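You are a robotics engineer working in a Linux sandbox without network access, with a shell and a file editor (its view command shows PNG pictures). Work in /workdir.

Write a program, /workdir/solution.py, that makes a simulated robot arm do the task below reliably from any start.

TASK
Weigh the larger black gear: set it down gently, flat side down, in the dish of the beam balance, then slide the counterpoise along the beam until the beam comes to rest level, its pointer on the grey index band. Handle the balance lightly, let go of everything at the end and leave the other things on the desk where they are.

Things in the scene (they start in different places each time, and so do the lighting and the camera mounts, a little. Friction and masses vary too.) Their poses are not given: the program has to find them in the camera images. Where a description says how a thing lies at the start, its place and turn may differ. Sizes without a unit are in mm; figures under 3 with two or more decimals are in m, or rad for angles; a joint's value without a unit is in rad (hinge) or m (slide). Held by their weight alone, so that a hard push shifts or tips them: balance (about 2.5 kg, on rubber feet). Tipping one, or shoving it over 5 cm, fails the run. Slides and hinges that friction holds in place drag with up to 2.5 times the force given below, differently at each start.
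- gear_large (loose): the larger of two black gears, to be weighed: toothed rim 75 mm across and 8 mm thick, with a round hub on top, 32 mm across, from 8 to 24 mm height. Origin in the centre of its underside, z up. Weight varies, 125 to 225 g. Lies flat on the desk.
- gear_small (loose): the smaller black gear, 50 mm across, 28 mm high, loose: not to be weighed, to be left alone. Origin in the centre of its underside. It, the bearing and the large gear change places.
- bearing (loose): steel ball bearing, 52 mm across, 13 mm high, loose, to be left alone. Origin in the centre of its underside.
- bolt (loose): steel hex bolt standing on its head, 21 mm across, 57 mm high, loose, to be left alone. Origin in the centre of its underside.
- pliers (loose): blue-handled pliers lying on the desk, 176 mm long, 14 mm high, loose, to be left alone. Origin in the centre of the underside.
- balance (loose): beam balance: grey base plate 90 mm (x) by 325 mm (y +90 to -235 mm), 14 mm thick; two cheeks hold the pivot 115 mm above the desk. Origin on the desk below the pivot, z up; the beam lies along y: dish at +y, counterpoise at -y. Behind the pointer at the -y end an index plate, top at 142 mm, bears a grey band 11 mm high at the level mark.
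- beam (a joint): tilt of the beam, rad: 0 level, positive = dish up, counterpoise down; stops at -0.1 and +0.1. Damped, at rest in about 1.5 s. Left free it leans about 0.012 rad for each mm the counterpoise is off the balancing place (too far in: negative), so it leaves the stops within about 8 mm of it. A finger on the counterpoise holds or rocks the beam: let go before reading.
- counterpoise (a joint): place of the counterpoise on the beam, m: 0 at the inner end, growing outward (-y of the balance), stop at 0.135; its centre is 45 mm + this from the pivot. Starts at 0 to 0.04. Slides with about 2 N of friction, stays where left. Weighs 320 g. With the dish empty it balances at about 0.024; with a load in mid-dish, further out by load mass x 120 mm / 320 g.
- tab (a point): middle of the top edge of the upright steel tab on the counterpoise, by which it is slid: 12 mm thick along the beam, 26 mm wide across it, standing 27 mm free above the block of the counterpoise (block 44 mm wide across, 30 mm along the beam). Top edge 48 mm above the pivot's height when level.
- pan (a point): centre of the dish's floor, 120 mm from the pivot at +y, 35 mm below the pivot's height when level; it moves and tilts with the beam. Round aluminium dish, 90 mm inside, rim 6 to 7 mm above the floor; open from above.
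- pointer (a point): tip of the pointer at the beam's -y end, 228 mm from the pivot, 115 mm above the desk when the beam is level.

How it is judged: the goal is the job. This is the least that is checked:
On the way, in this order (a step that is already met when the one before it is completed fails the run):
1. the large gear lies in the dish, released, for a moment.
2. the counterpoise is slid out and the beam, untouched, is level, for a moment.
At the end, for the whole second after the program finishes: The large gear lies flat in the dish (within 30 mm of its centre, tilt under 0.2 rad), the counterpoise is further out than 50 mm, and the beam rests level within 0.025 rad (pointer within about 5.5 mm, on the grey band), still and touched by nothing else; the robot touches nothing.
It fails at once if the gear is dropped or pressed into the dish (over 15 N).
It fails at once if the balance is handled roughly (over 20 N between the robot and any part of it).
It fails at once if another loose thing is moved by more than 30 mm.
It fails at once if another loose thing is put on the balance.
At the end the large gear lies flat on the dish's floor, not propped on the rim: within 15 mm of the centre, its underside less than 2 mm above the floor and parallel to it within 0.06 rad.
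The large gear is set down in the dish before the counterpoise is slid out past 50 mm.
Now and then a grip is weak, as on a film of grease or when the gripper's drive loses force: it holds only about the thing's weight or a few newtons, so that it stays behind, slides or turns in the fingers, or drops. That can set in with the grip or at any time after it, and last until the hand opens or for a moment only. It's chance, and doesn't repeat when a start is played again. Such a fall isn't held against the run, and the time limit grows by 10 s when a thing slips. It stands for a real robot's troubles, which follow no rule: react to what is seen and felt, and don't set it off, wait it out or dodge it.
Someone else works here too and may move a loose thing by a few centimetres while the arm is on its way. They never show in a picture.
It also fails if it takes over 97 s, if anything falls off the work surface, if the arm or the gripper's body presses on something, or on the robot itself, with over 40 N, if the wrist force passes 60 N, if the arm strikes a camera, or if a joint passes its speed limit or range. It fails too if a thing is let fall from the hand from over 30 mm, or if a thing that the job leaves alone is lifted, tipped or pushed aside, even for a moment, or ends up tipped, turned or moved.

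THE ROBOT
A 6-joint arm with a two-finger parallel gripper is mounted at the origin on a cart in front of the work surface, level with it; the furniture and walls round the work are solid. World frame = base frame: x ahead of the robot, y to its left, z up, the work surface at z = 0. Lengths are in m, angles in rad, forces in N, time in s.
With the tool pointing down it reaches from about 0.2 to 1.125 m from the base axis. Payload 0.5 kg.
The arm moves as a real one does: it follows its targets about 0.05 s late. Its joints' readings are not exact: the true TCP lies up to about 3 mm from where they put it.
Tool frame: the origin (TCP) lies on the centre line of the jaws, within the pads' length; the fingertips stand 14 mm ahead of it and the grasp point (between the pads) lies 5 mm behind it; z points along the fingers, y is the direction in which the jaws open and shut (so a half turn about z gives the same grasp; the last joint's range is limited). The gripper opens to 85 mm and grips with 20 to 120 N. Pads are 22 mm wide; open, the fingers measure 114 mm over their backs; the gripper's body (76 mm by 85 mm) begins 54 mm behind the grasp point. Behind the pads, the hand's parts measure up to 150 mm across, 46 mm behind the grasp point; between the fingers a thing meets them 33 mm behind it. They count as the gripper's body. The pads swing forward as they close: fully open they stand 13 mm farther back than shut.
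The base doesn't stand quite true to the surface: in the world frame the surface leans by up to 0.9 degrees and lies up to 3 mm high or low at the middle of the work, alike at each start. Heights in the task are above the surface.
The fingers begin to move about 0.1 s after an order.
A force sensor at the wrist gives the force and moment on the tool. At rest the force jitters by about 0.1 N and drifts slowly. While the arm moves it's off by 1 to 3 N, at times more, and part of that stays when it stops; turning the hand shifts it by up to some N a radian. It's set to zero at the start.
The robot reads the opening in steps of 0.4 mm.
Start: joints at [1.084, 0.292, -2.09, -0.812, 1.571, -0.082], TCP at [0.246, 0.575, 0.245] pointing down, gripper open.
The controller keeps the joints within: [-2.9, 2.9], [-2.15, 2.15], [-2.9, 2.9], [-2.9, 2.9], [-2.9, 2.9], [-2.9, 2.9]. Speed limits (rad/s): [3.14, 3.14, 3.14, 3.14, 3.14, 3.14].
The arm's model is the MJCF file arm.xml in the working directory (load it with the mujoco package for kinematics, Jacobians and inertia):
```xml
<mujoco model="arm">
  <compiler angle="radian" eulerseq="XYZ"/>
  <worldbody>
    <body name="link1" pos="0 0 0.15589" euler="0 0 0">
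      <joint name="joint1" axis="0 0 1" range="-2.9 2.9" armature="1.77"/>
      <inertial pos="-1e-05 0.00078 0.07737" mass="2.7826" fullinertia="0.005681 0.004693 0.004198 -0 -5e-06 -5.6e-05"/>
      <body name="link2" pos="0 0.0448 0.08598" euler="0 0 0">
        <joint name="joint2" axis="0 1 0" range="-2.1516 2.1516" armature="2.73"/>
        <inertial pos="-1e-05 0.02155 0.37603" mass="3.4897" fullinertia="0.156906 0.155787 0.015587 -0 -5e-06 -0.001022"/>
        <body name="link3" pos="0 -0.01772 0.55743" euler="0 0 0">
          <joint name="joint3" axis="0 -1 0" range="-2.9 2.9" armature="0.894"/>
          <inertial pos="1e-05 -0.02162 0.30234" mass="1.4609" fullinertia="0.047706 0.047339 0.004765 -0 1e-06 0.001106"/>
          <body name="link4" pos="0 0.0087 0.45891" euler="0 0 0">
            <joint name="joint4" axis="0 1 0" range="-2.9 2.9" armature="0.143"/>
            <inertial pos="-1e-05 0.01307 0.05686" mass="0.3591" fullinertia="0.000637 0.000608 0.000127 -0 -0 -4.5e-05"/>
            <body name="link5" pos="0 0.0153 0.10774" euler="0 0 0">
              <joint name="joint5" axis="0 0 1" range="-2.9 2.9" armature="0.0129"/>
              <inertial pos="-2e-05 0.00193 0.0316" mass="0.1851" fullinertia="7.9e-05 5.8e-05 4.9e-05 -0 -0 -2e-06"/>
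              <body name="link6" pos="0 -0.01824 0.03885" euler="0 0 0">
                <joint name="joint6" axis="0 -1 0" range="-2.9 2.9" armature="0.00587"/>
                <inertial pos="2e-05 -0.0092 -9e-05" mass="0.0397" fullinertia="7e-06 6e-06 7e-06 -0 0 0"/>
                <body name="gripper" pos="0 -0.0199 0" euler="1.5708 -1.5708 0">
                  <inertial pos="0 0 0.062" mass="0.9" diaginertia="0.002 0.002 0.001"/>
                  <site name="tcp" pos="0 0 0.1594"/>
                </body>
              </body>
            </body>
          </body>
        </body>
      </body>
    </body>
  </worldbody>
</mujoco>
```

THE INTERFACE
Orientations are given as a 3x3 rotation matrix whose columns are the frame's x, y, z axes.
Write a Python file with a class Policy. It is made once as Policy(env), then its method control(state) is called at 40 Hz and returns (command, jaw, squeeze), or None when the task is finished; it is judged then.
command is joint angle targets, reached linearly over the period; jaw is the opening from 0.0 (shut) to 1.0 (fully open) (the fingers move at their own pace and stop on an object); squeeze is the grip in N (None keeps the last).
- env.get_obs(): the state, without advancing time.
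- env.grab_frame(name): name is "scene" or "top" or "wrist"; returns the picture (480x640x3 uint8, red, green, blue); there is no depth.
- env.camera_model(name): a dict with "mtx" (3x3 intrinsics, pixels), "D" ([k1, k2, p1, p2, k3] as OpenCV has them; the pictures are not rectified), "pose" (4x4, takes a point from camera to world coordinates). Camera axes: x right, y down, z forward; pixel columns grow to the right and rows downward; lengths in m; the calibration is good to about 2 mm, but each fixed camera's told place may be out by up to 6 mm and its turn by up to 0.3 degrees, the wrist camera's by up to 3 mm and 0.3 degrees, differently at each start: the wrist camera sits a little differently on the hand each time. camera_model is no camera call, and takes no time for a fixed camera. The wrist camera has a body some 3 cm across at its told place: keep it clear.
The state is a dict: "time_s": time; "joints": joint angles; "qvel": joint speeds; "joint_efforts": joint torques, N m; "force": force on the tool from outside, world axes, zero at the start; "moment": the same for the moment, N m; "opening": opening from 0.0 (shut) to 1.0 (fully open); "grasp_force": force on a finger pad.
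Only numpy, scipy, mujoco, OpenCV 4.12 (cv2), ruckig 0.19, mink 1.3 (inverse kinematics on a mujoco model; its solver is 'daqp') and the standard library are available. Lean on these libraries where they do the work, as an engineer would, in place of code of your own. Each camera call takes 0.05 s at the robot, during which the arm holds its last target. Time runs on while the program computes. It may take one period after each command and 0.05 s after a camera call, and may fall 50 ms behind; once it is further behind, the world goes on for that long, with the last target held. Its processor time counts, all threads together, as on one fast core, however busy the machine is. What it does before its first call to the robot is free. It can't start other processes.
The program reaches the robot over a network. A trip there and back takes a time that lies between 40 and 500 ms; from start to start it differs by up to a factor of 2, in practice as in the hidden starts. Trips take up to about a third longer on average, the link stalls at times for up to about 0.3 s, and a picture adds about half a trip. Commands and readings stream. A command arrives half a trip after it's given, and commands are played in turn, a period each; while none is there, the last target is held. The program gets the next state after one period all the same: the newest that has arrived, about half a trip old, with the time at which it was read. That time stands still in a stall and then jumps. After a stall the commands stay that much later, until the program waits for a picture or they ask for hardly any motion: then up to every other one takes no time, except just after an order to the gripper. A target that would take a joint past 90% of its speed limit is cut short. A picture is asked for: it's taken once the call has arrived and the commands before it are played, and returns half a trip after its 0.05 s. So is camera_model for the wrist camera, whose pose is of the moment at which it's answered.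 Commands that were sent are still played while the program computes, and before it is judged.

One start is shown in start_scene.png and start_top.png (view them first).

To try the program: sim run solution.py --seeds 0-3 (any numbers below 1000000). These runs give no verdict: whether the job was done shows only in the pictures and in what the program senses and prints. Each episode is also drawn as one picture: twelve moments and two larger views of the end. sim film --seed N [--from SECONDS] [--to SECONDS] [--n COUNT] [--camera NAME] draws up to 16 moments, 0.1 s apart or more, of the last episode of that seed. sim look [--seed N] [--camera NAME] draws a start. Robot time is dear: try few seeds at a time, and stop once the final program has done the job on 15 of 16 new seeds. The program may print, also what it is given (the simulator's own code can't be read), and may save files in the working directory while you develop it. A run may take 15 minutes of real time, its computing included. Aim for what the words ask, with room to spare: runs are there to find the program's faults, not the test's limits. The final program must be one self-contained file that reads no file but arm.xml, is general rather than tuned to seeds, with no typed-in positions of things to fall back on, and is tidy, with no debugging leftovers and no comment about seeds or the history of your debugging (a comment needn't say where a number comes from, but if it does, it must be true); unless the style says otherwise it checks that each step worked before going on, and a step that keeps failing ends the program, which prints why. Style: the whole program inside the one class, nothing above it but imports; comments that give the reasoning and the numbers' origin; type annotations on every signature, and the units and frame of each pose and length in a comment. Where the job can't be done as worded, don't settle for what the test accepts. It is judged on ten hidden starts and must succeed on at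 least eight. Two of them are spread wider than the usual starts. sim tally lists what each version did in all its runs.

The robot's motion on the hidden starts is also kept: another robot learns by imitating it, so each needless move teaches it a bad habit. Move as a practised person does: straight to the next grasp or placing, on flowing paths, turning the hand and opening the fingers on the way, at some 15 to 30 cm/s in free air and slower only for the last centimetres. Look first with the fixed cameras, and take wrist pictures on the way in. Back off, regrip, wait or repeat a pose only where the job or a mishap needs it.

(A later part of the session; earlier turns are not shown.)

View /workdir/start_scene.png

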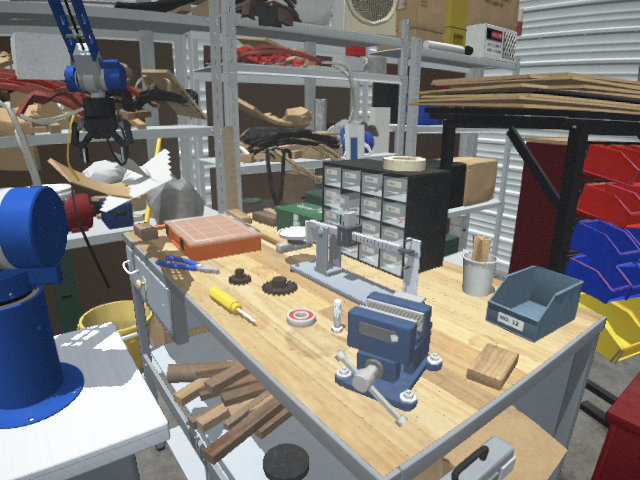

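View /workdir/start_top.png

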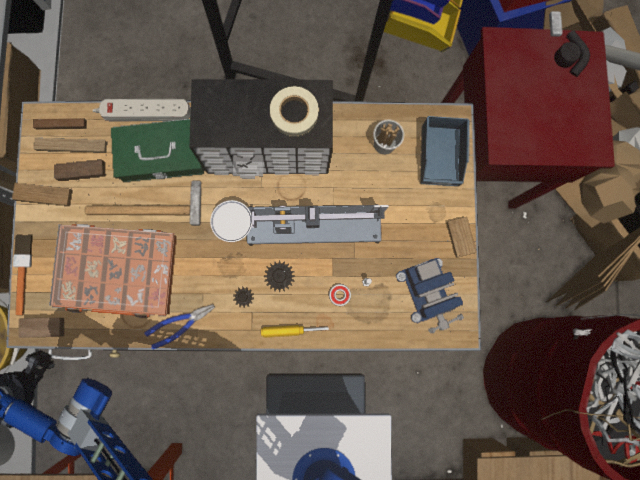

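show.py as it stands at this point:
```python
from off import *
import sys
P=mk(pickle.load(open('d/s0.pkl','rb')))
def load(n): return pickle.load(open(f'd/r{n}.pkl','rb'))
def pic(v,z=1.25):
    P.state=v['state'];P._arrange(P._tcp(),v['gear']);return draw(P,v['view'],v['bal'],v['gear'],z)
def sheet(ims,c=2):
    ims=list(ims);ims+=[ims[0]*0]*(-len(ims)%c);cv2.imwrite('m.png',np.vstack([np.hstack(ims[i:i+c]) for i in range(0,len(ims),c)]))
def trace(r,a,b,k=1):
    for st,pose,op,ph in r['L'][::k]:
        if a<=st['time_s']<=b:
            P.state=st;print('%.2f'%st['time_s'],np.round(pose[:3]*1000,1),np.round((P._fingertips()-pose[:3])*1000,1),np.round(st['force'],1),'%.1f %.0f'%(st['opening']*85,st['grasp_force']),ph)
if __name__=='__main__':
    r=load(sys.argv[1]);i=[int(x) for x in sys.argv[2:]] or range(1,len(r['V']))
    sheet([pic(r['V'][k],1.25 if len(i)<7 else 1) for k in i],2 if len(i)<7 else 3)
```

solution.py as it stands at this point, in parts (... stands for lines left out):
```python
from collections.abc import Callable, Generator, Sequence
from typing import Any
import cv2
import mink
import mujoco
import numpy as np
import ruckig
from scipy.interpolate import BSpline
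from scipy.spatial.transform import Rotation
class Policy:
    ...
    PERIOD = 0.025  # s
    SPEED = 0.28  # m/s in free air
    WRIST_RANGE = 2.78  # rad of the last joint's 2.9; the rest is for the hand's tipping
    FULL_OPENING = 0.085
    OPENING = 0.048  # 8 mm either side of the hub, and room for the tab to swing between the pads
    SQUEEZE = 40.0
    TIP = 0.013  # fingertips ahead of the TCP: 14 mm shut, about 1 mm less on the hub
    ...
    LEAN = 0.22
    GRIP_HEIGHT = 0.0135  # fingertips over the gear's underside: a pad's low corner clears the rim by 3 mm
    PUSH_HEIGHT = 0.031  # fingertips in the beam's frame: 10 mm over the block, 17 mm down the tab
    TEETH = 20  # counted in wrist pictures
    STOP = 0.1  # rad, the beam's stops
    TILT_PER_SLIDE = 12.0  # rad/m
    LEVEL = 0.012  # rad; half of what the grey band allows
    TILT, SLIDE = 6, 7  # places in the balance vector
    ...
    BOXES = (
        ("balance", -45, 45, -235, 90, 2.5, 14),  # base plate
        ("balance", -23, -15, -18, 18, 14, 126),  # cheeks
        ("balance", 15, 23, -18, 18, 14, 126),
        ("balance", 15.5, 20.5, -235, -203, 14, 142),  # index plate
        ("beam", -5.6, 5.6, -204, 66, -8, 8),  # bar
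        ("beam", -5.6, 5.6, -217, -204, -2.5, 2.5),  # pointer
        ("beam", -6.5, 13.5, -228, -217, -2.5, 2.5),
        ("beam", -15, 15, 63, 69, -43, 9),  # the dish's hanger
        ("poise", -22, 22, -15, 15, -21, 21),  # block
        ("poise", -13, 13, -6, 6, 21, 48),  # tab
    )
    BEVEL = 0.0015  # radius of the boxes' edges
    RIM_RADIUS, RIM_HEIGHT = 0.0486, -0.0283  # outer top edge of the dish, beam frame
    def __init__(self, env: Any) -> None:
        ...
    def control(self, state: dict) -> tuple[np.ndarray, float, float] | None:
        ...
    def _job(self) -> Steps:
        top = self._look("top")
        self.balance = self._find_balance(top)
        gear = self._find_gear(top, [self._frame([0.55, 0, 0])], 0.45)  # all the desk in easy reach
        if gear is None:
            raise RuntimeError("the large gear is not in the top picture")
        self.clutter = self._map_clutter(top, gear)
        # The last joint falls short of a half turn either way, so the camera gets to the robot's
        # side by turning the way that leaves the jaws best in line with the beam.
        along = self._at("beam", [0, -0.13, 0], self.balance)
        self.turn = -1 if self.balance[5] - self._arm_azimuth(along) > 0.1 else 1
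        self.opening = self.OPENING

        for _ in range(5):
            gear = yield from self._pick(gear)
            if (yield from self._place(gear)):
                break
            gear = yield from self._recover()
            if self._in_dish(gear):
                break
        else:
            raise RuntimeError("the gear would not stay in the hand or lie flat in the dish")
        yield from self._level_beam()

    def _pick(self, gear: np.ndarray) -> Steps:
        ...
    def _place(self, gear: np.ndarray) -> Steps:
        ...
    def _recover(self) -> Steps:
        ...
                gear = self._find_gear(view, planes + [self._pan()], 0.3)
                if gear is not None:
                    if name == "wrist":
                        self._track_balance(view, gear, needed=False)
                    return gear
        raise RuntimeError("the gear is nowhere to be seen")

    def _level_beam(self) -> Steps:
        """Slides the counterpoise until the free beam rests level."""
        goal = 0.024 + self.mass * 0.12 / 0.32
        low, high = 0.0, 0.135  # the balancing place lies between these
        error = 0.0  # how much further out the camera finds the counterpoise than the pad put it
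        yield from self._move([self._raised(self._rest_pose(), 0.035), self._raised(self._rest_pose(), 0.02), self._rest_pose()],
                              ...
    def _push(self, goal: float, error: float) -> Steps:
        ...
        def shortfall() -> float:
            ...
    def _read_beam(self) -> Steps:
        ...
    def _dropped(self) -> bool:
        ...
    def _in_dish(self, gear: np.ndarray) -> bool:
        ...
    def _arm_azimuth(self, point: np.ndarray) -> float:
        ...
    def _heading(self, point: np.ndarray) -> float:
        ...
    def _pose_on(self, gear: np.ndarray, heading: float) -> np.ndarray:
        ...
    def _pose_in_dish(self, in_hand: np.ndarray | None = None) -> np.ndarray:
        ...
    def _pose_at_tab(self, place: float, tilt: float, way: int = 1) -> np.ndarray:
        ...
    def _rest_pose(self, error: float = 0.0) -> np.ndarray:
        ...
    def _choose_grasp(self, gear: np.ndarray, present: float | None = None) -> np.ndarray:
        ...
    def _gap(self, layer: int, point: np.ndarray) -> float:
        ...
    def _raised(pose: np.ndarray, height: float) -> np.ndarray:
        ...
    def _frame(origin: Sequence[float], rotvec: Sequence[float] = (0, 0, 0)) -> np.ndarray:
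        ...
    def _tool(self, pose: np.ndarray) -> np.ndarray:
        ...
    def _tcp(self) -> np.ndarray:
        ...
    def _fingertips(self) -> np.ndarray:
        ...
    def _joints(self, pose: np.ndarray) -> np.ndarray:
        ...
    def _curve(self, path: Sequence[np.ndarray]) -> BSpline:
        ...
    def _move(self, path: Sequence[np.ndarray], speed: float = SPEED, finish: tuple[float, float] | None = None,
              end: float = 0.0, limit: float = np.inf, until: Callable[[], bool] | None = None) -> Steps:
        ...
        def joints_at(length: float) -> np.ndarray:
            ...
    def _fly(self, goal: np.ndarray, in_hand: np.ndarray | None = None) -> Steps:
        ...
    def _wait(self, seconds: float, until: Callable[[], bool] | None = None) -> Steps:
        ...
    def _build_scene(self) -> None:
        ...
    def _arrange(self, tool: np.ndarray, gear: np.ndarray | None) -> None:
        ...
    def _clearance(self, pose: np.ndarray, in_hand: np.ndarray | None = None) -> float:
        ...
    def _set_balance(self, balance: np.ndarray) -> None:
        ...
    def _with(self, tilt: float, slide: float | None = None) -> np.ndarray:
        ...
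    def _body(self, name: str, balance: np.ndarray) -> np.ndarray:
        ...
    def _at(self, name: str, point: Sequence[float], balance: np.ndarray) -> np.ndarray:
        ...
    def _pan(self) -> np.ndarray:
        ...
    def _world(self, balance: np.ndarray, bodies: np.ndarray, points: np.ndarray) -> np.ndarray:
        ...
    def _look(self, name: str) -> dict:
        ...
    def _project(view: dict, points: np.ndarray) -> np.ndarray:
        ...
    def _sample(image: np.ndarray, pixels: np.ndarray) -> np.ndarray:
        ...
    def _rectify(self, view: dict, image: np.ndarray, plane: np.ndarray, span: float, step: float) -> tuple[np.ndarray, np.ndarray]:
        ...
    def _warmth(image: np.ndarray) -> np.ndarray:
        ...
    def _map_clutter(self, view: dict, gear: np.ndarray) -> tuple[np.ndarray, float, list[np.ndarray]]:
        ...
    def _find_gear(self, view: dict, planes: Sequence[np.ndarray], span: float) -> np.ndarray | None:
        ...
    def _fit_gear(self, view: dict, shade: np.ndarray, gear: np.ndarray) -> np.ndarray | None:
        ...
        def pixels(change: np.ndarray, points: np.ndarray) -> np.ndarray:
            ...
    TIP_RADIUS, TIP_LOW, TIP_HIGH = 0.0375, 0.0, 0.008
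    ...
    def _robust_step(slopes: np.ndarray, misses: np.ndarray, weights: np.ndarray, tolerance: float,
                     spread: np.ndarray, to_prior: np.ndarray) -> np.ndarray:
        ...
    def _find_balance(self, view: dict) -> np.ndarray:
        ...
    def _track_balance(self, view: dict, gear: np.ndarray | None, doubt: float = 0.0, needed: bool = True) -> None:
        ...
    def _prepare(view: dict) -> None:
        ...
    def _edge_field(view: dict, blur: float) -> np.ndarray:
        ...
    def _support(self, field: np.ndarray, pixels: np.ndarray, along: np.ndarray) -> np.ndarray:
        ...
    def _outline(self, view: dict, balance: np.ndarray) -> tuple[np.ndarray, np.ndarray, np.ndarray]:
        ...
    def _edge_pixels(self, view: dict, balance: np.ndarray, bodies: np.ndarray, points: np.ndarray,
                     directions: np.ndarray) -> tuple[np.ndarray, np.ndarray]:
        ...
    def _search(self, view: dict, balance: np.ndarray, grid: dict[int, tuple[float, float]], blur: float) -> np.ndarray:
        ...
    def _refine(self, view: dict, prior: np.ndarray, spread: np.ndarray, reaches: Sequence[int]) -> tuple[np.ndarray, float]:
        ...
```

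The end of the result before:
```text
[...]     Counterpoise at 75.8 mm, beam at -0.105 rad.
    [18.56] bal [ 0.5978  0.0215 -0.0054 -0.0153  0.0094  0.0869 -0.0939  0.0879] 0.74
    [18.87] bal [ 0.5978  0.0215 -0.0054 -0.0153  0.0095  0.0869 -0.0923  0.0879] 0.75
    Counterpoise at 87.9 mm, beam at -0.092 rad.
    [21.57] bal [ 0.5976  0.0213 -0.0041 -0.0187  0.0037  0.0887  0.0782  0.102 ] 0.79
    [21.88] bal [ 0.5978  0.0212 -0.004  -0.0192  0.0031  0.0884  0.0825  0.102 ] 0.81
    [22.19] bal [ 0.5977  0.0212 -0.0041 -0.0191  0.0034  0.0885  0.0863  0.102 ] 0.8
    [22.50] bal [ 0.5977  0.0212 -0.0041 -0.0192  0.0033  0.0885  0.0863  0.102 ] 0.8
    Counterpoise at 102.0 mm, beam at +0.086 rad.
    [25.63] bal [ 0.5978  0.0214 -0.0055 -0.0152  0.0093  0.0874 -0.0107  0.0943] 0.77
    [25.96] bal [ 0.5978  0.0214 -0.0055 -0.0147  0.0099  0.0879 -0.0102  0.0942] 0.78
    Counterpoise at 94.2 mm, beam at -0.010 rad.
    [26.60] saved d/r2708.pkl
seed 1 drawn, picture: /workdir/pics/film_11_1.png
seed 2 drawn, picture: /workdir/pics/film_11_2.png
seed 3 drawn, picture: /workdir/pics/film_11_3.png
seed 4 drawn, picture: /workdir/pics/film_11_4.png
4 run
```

```bash
cd /workdir; cat > ph.py <<'E'
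from show import *
def phases(n):
    r=load(n);cur=None;out=[]
    for st,pose,op,ph in r['L']:
        if ph!=cur: out.append([ph,st['time_s'],0,st['force'],0]);cur=ph
        o=out[-1];f=np.linalg.norm(st['force']-o[3])
        if f>o[2]: o[2]=f;o[4]=st['force']-o[3]
    print(n,' | '.join('%s@%.1f %.1f'%(o[0].replace('_level_beam','L'),o[1],o[2]) for o in out if o[2]>3))
if __name__=='__main__':
  for n in sys.argv[1:]: phases(n)
E
python3 ph.py 781 3274 5817 2708; python3 -c "
from show import *
for n,c in ((2984,95.5),(781,108.2),(3274,103.8),(5817,82),(2708,95)):
    r=load(n);L=r['L'];fz=np.array([l[0]['force'][2] for l in L]);ph=[l[3] for l in L]
    i=ph.index('_place/_wait');j=max(k for k,p in enumerate(ph) if p=='_place/_wait' and k<i+30)
    a=ph.index('_pick/_fly/_wait');b=ph.index('_place/_fly/_wait')
    s=max(0,r['V'][3]['bal'][7]-.0157)*2.67
    print(n,'true',(c-24)/375,'est',(fz[j:j+7].mean()-np.median(fz[i-40:i-8]))/9.81+s,'air',(fz[a:a+7].mean()-fz[b:b+7].mean())/9.81,'after',(fz[j:j+7].mean()-fz[b:b+7].mean())/9.81)
    print(np.round(fz[i-50:j+12],1))
    P.state=L[i+3][0];P.balance=r['V'][2]['bal'];pan=P._pan();P.state=r['V'][2]['state'];ih=np.linalg.inv(P._tcp())@r['V'][2]['gear'];P.state=L[i+3][0];print('touch',(np.linalg.inv(pan)@P._tcp()@ih)[:3,3]*1000, 'inhand',ih[:3,3]*1000)
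"; python3 show.py 781 2 3 4 6; cp m.png m2.png; python3 show.py 5817 1 2 3 8
```

View /workdir/m2.png

View /workdir/m.png

```text
781 _pick/_fly/_move@0.0 4.3 | _pick/_wait@4.5 5.3 | _place/_fly/_move@4.8 17.9 | _place/_move@6.8 6.6 | _place/_wait@9.3 5.6 | _place/_move@9.6 3.1 | L/_push/_move@12.2 5.4
3274 _pick/_fly/_move@0.0 3.8 | _place/_fly/_move@5.1 14.9 | _place/_move@6.5 7.4 | _place/_wait@8.8 5.4 | L/_push/_move@11.7 5.6 | L/_push/_move@15.2 5.3
5817 _pick/_fly/_move@0.0 3.9 | _place/_fly/_move@5.1 8.0 | _place/_move@6.5 8.4 | _place/_wait@9.1 6.7 | L/_push/_move@12.2 6.9 | L/_push/_move@15.2 5.2
2708 _pick/_fly/_move@0.0 4.6 | _pick/_wait@5.2 5.0 | _place/_fly/_move@5.5 8.1 | _place/_move@7.0 5.3 | _place/_wait@9.6 3.4 | _place/_move@9.9 3.4 | L/_push/_move@12.6 5.6 | L/_push/_move@15.7 5.2 | L/_push/_move@18.7 5.8 | L/_push/_move@22.3 4.7
2984 true 0.19066666666666668 est 0.18349153112686284 air 0.20262880415393275 after 0.22089050532353469
[-2.  -2.1 -2.2 -2.3 -2.3 -2.3 -2.7 -2.2 -2.5 -2.3 -2.2 -2.2 -2.2 -2.  -2.  -1.9 -1.9 -2.  -2.1 -2.1 -2.  -2.1 -2.  -1.9 -1.9 -1.9 -2.  -1.9 -1.9 -1.8 -2.
 -2.1 -1.9 -1.5 -2.  -1.7 -1.8 -1.9 -1.9 -1.7 -1.7 -1.7 -1.6 -1.4 -0.6  0.2  0.6  1.3  2.1  2.2  1.8  1.9  1.8  2.   1.9  2.   2.  -1.3  0.1  0.6 -0.2 -0.1
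  0.1 -0.3 -0.3  0.1 -0.4 -0.  -0.  -0.4  0.1 -0.3]
touch [ 1.1179  0.4193 -0.6929] inhand [ 1.1473  1.0508 26.6727]
781 true 0.22453333333333333 est 0.24843304260858648 air 0.20050843546699526 after 0.24553378681757762
[-1.9 -2.  -1.9 -1.8 -2.1 -1.9 -2.  -1.9 -1.6 -1.9 -2.  -1.5 -1.8 -1.8 -2.2 -2.  -2.  -2.2 -2.  -2.2 -2.2 -2.  -2.  -2.2 -2.2 -2.1 -2.  -2.1 -2.1 -2.  -1.9
 -1.8 -2.  -2.  -2.1 -2.1 -2.1 -2.2 -2.  -1.7 -1.5 -1.1 -0.8 -0.8  0.   1.7  2.7  3.5  4.3  4.1  3.8  3.9  3.8  3.8  3.9  3.9  3.8 -1.1  0.   1.1  0.1  0.3
  0.7 -0.2  0.3  0.4  0.4  0.6  0.9  0.5  0.7 -0.4]
touch [ 0.4418  0.0243 -1.6376] inhand [ 2.2629 -1.7006 27.1224]
3274 true 0.2128 est 0.18782548925874115 air 0.2559441376349812 after 0.19842024889174803
[-2.  -2.  -2.  -2.  -2.2 -2.5 -2.2 -2.3 -1.7 -1.8 -2.1 -1.9 -2.1 -2.  -2.2 -1.9 -1.8 -1.7 -1.7 -1.5 -1.3 -1.4 -1.7 -1.8 -1.8 -1.8 -1.9 -1.9 -1.8 -2.  -1.8
 -2.  -1.9 -1.8 -2.  -1.7 -2.  -1.9 -2.  -2.2 -2.1 -1.7 -1.3 -0.5  0.4  1.4  2.   2.8  3.7  3.9  3.2  3.2  3.2  3.2  3.2  3.3  3.2 -1.3  0.1  0.5 -0.3  0.
  0.3 -0.4 -0.2 -0.3 -0.3  0.1  0.  -0.   0.8 -0.5]
touch [1.0719 0.181  0.7532] inhand [ 1.1878  0.9772 25.6438]
5817 true 0.15466666666666667 est 0.19540677402312207 air 0.16345165011406165 after 0.15701276552281393
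[-1.6 -1.1 -1.3 -1.1 -1.2 -1.3 -1.4 -1.3 -1.4 -1.4 -1.2 -1.7 -2.  -1.8 -1.9 -1.7 -1.6 -1.4 -1.3 -1.4 -1.4 -1.1 -1.5 -1.3 -1.4 -1.7 -1.6 -1.7 -1.8 -1.6 -1.7
 -1.7 -1.4 -1.4 -1.7 -1.7 -1.5 -1.5 -1.4 -1.3 -1.3 -1.1 -1.  -0.9  0.1  1.   1.6  2.8  3.2  3.8  5.   5.8  6.   5.8  5.8  5.6  5.7  5.7  5.7  5.7 -0.7 -0.7
 -0.2 -0.5 -0.3 -0.2 -0.3 -0.2 -0.1 -0.1 -0.3 -0.3 -0.3 -0.3 -0.2 -0. ]
touch [ 0.5704 -0.0963 -0.1337] inhand [ 2.9066  1.0612 31.8283]
2708 true 0.18933333333333333 est 0.20238152846304547 air 0.15067140005636226 after 0.18898042452195277
[-1.6 -1.4 -1.2 -1.2 -1.3 -1.6 -1.5 -1.7 -1.8 -1.5 -1.8 -1.5 -1.8 -1.5 -1.6 -1.4 -1.2 -1.3 -1.4 -1.3 -1.1 -1.2 -1.4 -1.  -1.3 -1.3 -1.  -0.9 -0.8 -0.8 -0.7
 -0.6 -0.9 -0.7 -0.9 -0.9 -1.  -1.  -0.7 -0.8 -0.8 -1.  -0.6 -0.1  0.4  0.8  1.7  2.1  2.7  3.3  3.3  3.3  3.3  3.2  3.2  3.2  3.2  3.3  0.2  0.7  0.7  0.2
  0.7  0.5  0.4  0.3  0.2  0.1  0.1  0.1  0.5  0.7 -0.3]
touch [ 0.3939  0.0666 -0.3374] inhand [-0.1346  0.2822 25.5094]
```

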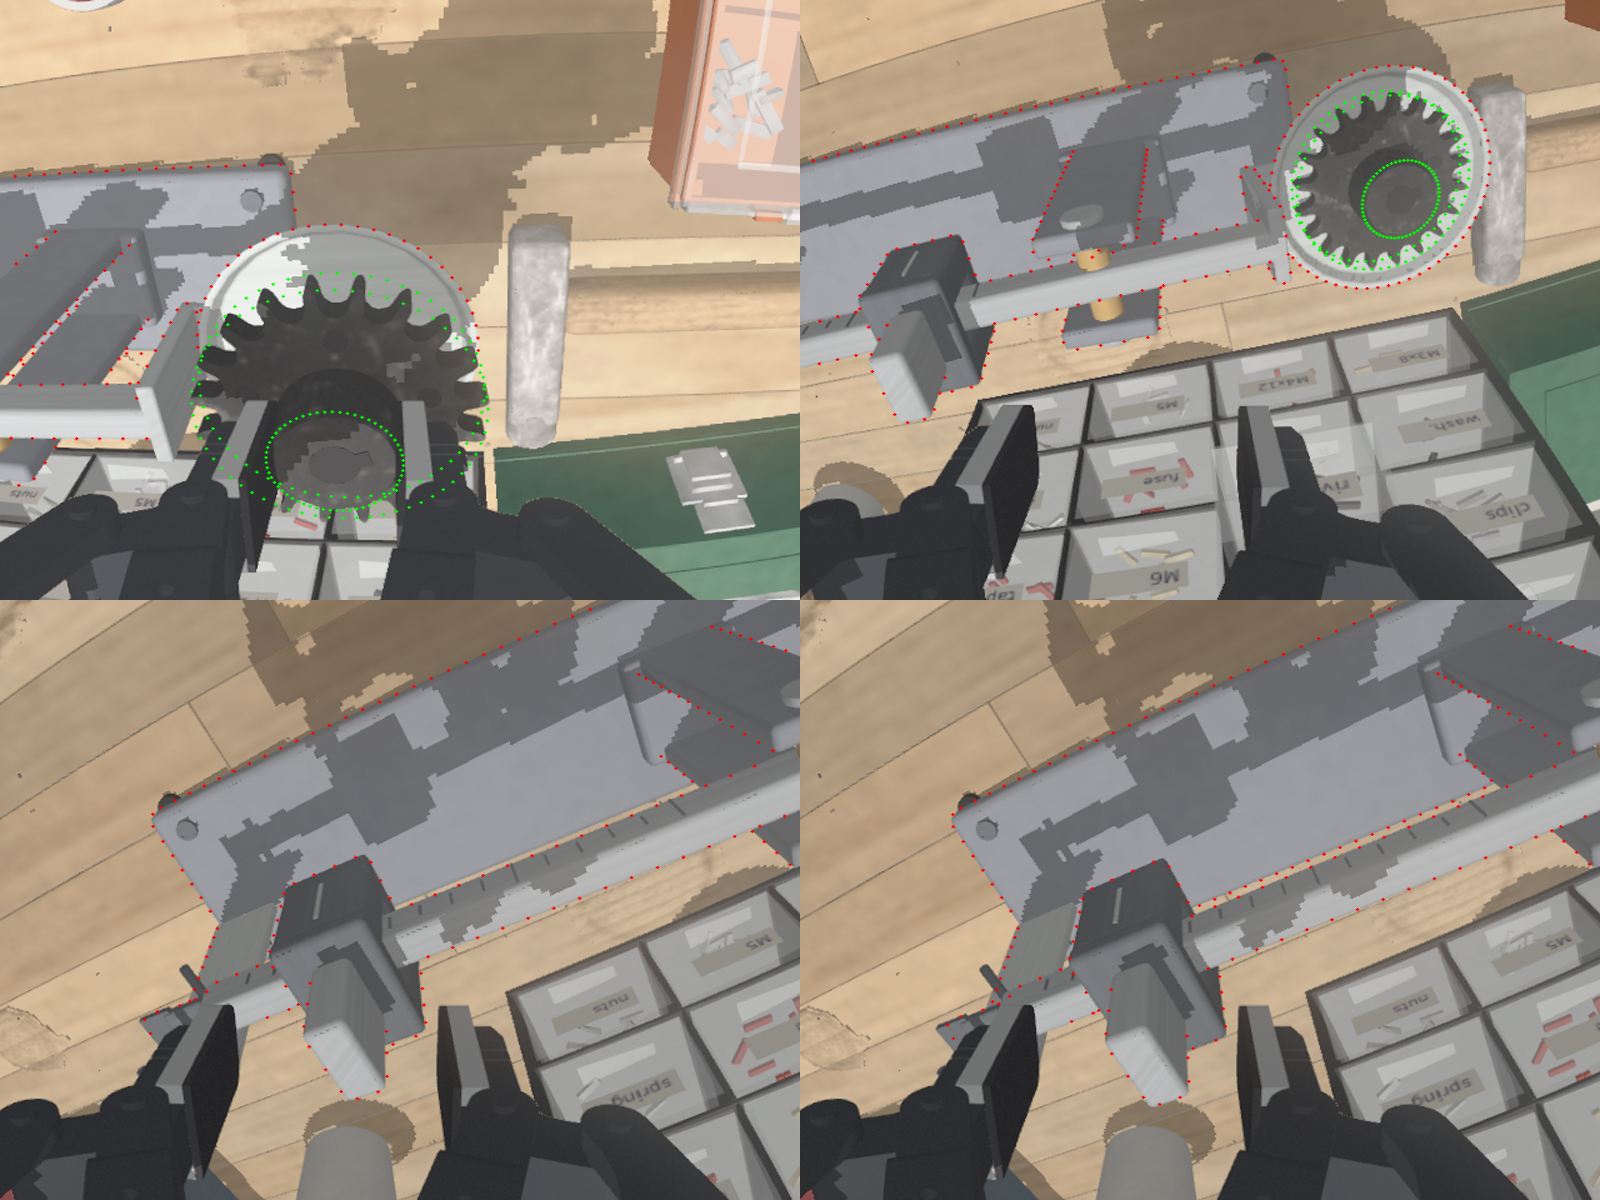

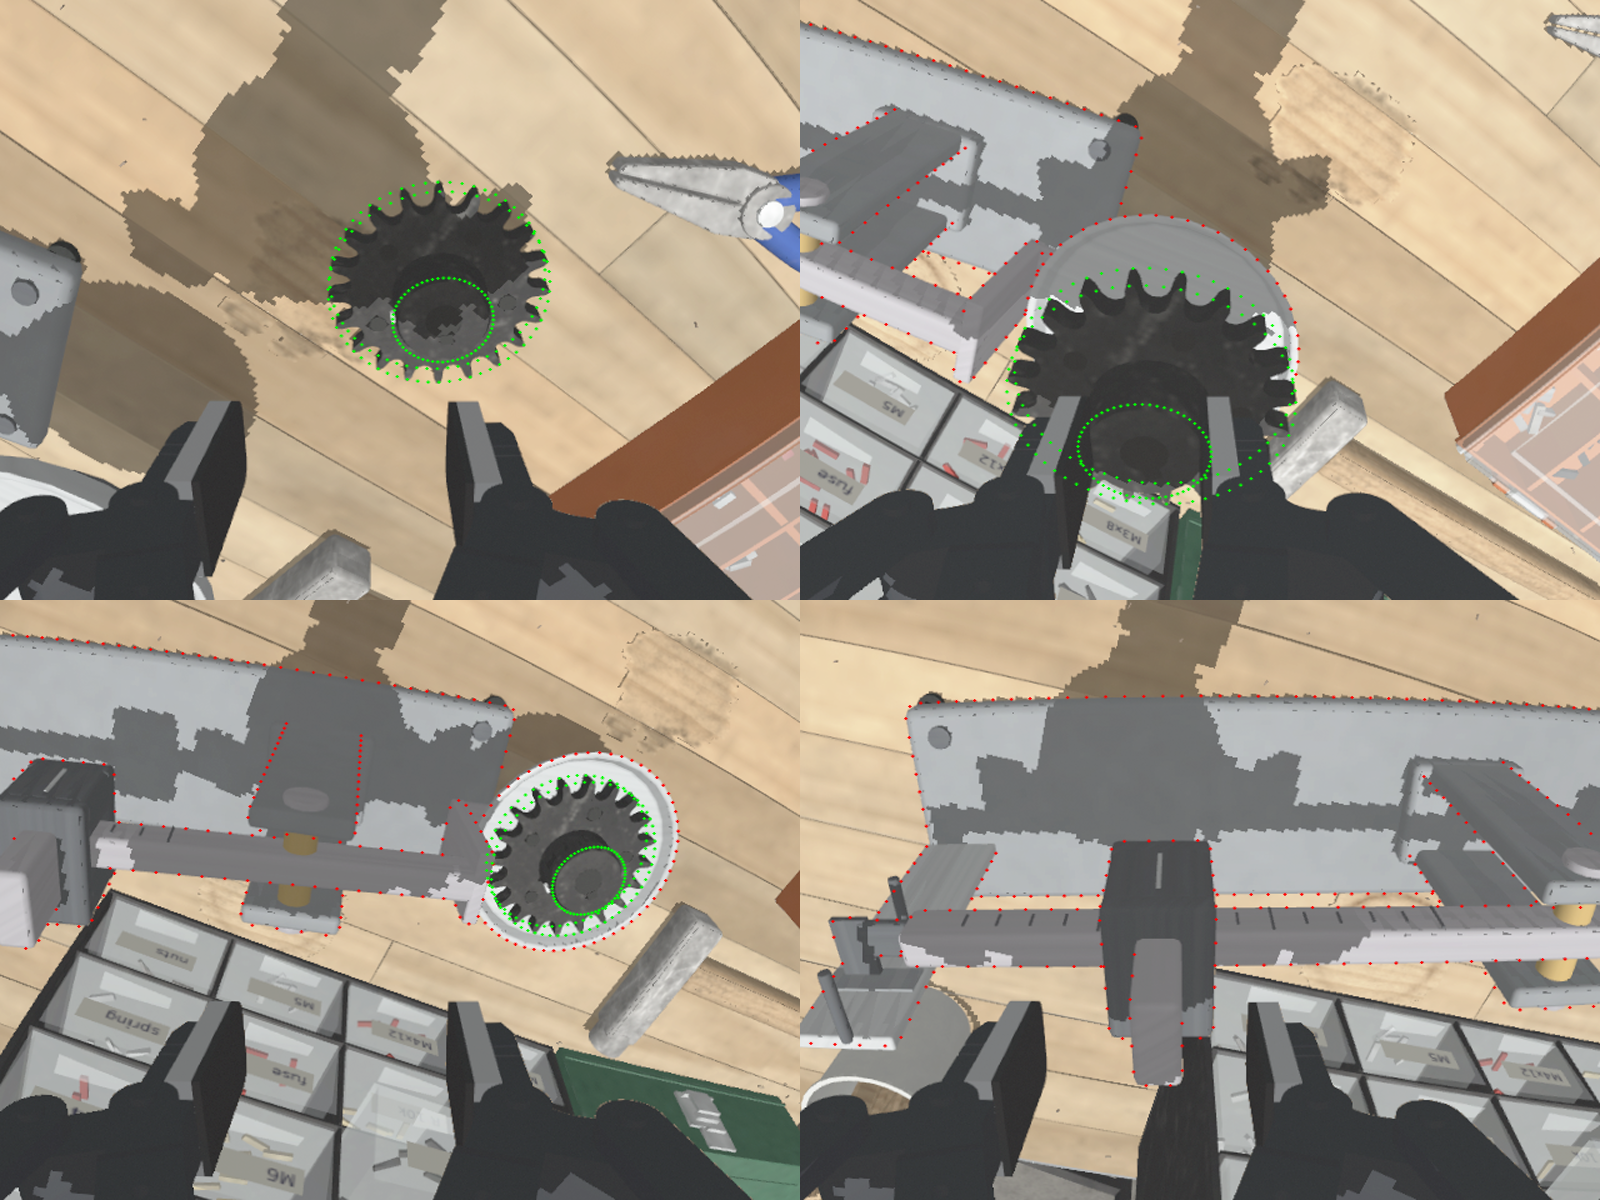

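```bash
cd /workdir; python3 -c "
from show import *
trace(load(5817),4.5,5.8,1)
for n,c in ((2984,95.5),(781,108.2),(3274,103.8),(5817,82),(2708,95)):
    r=load(n);L=r['L'];fz=np.array([l[0]['force'][2] for l in L]);ph=[l[3] for l in L]
    i=ph.index('_place/_wait');j=max(k for k,p in enumerate(ph) if p=='_place/_wait' and k<i+30)
    a=ph.index('_pick/_fly/_wait');a2=ph.index('_pick/_wait');b0=ph.index('_place/_fly/_move');b=ph.index('_place/_fly/_wait');e=ph.index('_level_beam/_move')
    m=np.median
    print(n,'true %.3f'%((c-24)/375),np.array([m(fz[a:a2]),m(fz[b0+10:b]),m(fz[b:b+30]),m(fz[b+30:i-8]),m(fz[j:e])]),(m(np.r_[fz[a:a2],fz[j:e]])-m(fz[b0:i]))/9.81,(m(fz[j:e])-m(fz[b0:i]))/9.81)
"
```

```text
4.53 [472.6 246.5  18. ] [-3.2 -2.3  4.6] [-0.6  0.1 -0.6] 48.2 0 _pick/_move
4.54 [472.6 246.5  16.7] [-3.  -2.1  5. ] [-0.9  0.2 -0.8] 48.2 0 _pick/_move
4.58 [472.6 246.5  15.5] [-2.5 -1.9  4.8] [-0.6 -0.1 -0.2] 48.2 0 _pick/_move
4.59 [472.6 246.5  14.3] [-2.3 -1.7  5.5] [-0.  -0.3  0.1] 48.2 0 _pick/_move
4.62 [472.6 246.5  13.1] [-1.9 -1.5  5.7] [-0.4 -0.2 -0.4] 48.2 0 _pick/_move
4.64 [472.6 246.5  12. ] [-1.5 -1.3  5.8] [-0.9  0.4 -0.1] 48.2 0 _pick/_move
4.67 [472.6 246.5  11.2] [-1.3 -1.1  5.7] [-0.2 -0.2 -0.1] 48.2 0 _pick/_move
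4.70 [472.6 246.5  10.6] [-0.9 -0.9  4.9] [-0.2 -0.1  0.3] 48.2 0 _pick/_move
4.72 [472.6 246.5  10.3] [-0.8 -0.8  4.5] [-0.4  0.2 -0.5] 48.2 0 _pick/_move
4.74 [472.6 246.5  10.2] [-0.7 -0.7  3.5] [-0.4 -0.1 -0.7] 48.2 0 _pick/_move
4.78 [472.6 246.5  10.2] [-0.5 -0.6  2.1] [-0.8 -0.3 -0.8] 48.2 0 _pick/_move
4.79 [472.6 246.5  10.2] [-0.5 -0.5  1.4] [-0.3 -0.4 -0.8] 48.2 0 _pick/_move
4.83 [472.6 246.5  10.2] [-0.5 -0.5  0.3] [-0.6  0.3 -0.8] 48.2 0 _pick/_wait
4.84 [472.6 246.5  10.2] [-0.5 -0.5 -0.1] [-0.6  0.2 -1.2] 48.2 0 _pick/_wait
4.87 [472.6 246.5  10.2] [-0.5 -0.4 -0.5] [-0.6  0.2 -0.7] 48.2 0 _pick/_wait
4.89 [472.6 246.5  10.2] [-0.5 -0.4 -0.7] [-0.4  0.1 -0.6] 48.2 0 _pick/_wait
4.92 [472.6 246.5  10.2] [-0.5 -0.3 -0.7] [-0.6 -0.1 -0.5] 48.2 0 _pick/_wait
4.95 [472.6 246.5  10.2] [-0.4 -0.3 -0.6] [-0.7 -0.2 -0.3] 48.2 0 _pick/_wait
4.97 [472.6 246.5  10.2] [-0.4 -0.2 -0.6] [-0.6 -0.3 -0.4] 48.2 0 _pick/_wait
5.00 [472.6 246.5  10.2] [-0.3 -0.2 -0.6] [-0.6 -0.2 -0.4] 47.4 0 _pick/_wait
5.02 [472.6 246.5  10.2] [-0.3 -0.2 -0.6] [-0.5 -0.2 -0.4] 45.4 0 _pick/_wait
5.04 [472.6 246.5  10.2] [-0.3 -0.1 -0.6] [-0.4 -0.2 -0.4] 42.2 0 _pick/_wait
5.08 [472.6 246.5  10.2] [-0.3 -0.1 -0.6] [-0.3 -0.4 -0.5] 37.4 0 _pick/_wait
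5.09 [472.6 246.5  10.2] [-0.3 -0.1 -0.6] [-0.4 -0.4 -0.3] 34.6 0 _pick/_wait
5.12 [472.6 246.5  10.2] [-0.3 -0.1 -0.6] [-0.4 -0.4 -0.3] 31.1 0 _pick/_wait
5.14 [472.6 246.5  10.2] [-0.3 -0.1 -0.4] [-2.  -1.3  3.1] 28.3 41 _place/_fly/_move
5.17 [472.6 246.5  10.3] [-0.2 -0.1 -0.4] [-3.9 -1.9  5.2] 28.3 39 _place/_fly/_move
5.19 [472.6 246.5  10.5] [-0.2 -0.1 -0.7] [-3.1 -1.7  4.3] 28.3 39 _place/_fly/_move
5.22 [472.6 246.5  11. ] [-0.2 -0.1 -1.2] [-3.  -1.5  3.5] 28.3 39 _place/_fly/_move
5.25 [472.6 246.5  11.8] [-0.2 -0.1 -1.9] [-3.  -1.3  3.5] 28.3 39 _place/_fly/_move
5.27 [472.6 246.5  13. ] [-0.1 -0.1 -3.1] [-2.8 -1.4  3.4] 28.3 39 _place/_fly/_move
5.29 [472.6 246.5  14.6] [-0.2 -0.1 -4.8] [-2.9 -1.3  3.4] 28.3 39 _place/_fly/_move
5.32 [472.6 246.5  16.8] [-0.2 -0.1 -6.9] [-3.  -1.4  3.6] 28.3 39 _place/_fly/_move
5.34 [472.6 246.5  19.4] [-0.2 -0.1 -9.6] [-3.  -1.3  3.4] 28.3 39 _place/_fly/_move
5.38 [472.6 246.5  22.6] [ -0.2  -0.1 -12.7] [-1.9 -0.8  1.3] 28.3 39 _place/_fly/_move
5.39 [472.6 246.5  26.2] [ -0.2  -0.1 -16.3] [ 0.   0.1 -1.9] 28.3 39 _place/_fly/_move
5.42 [472.6 246.5  30.4] [ -0.6  -0.2 -20.2] [-0.4 -0.2 -2.6] 28.3 39 _place/_fly/_move
5.44 [472.6 246.5  35. ] [ -1.   -0.3 -24.1] [-1.1 -0.6 -3. ] 28.3 39 _place/_fly/_move
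5.47 [472.7 246.5  40.2] [ -0.9  -0.3 -27.6] [-0.4  0.  -3.8] 28.3 39 _place/_fly/_move
5.49 [472.8 246.4  45.8] [ -0.7  -0.1 -30.7] [-0.4 -0.8 -3.7] 28.3 39 _place/_fly/_move
5.52 [472.9 246.3  51.9] [ -0.4   0.1 -33.6] [-0.8 -0.4 -3.6] 28.3 39 _place/_fly/_move
5.54 [473.1 246.2  58.3] [ -0.1   0.5 -36.2] [ 0.7 -0.3 -4.4] 28.3 39 _place/_fly/_move
5.57 [473.4 246.   64.9] [  0.1   0.8 -38.5] [ 0.6 -0.4 -2.5] 28.3 39 _place/_fly/_move
5.59 [473.8 245.7  71.8] [  0.1   1.3 -40.6] [ 0.  -0.3 -3.2] 28.3 39 _place/_fly/_move
5.62 [474.4 245.3  78.7] [ -0.1   1.9 -42.2] [ 0.3  0.1 -2.6] 28.3 39 _place/_fly/_move
5.65 [475.3 244.7  85.6] [ -0.7   2.6 -41.4] [ 0.2 -0.  -1.4] 28.3 39 _place/_fly/_move
5.67 [476.4 243.9  92.5] [ -1.7   3.4 -42. ] [-0.6 -0.2 -1.7] 28.3 39 _place/_fly/_move
5.69 [477.9 242.9  99.2] [ -3.2   4.4 -44.3] [-1.   0.6 -1.4] 28.3 39 _place/_fly/_move
5.72 [479.8 241.5 105.8] [ -5.    5.7 -44.1] [-0.8  1.6 -0.2] 28.3 39 _place/_fly/_move
5.74 [482.3 239.8 112.1] [ -7.6   7.2 -43.5] [-0.8  0.8 -1.3] 28.3 39 _place/_fly/_move
5.78 [485.3 237.8 118. ] [-11.    8.9 -40.3] [ 0.4 -0.9 -1.6] 28.3 39 _place/_fly/_move
5.80 [488.8 235.3 123.4] [-14.8  10.9 -39. ] [-2.  -0.  -2.7] 28.3 39 _place/_fly/_move
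2984 true 0.191 [-0.1882 -1.4332 -1.7693 -2.0301 -0.2793] 0.16497277756994203 0.16273173935181684
781 true 0.225 [-0.0811 -2.3598 -1.9007 -1.9852  0.3183] 0.2093285980179956 0.23305223828567131
3274 true 0.213 [ 0.3248 -2.0414 -1.7824 -1.9558 -0.1042] 0.20055206013781426 0.18014071057479508
5817 true 0.155 [-0.2631 -1.7076 -1.8592 -1.5092 -0.4599] 0.13078163266786944 0.1148953096760543
2708 true 0.189 [-0.0512 -2.1917 -1.5516 -1.3738  0.0941] 0.15111222916473954 0.16322370460259944
```

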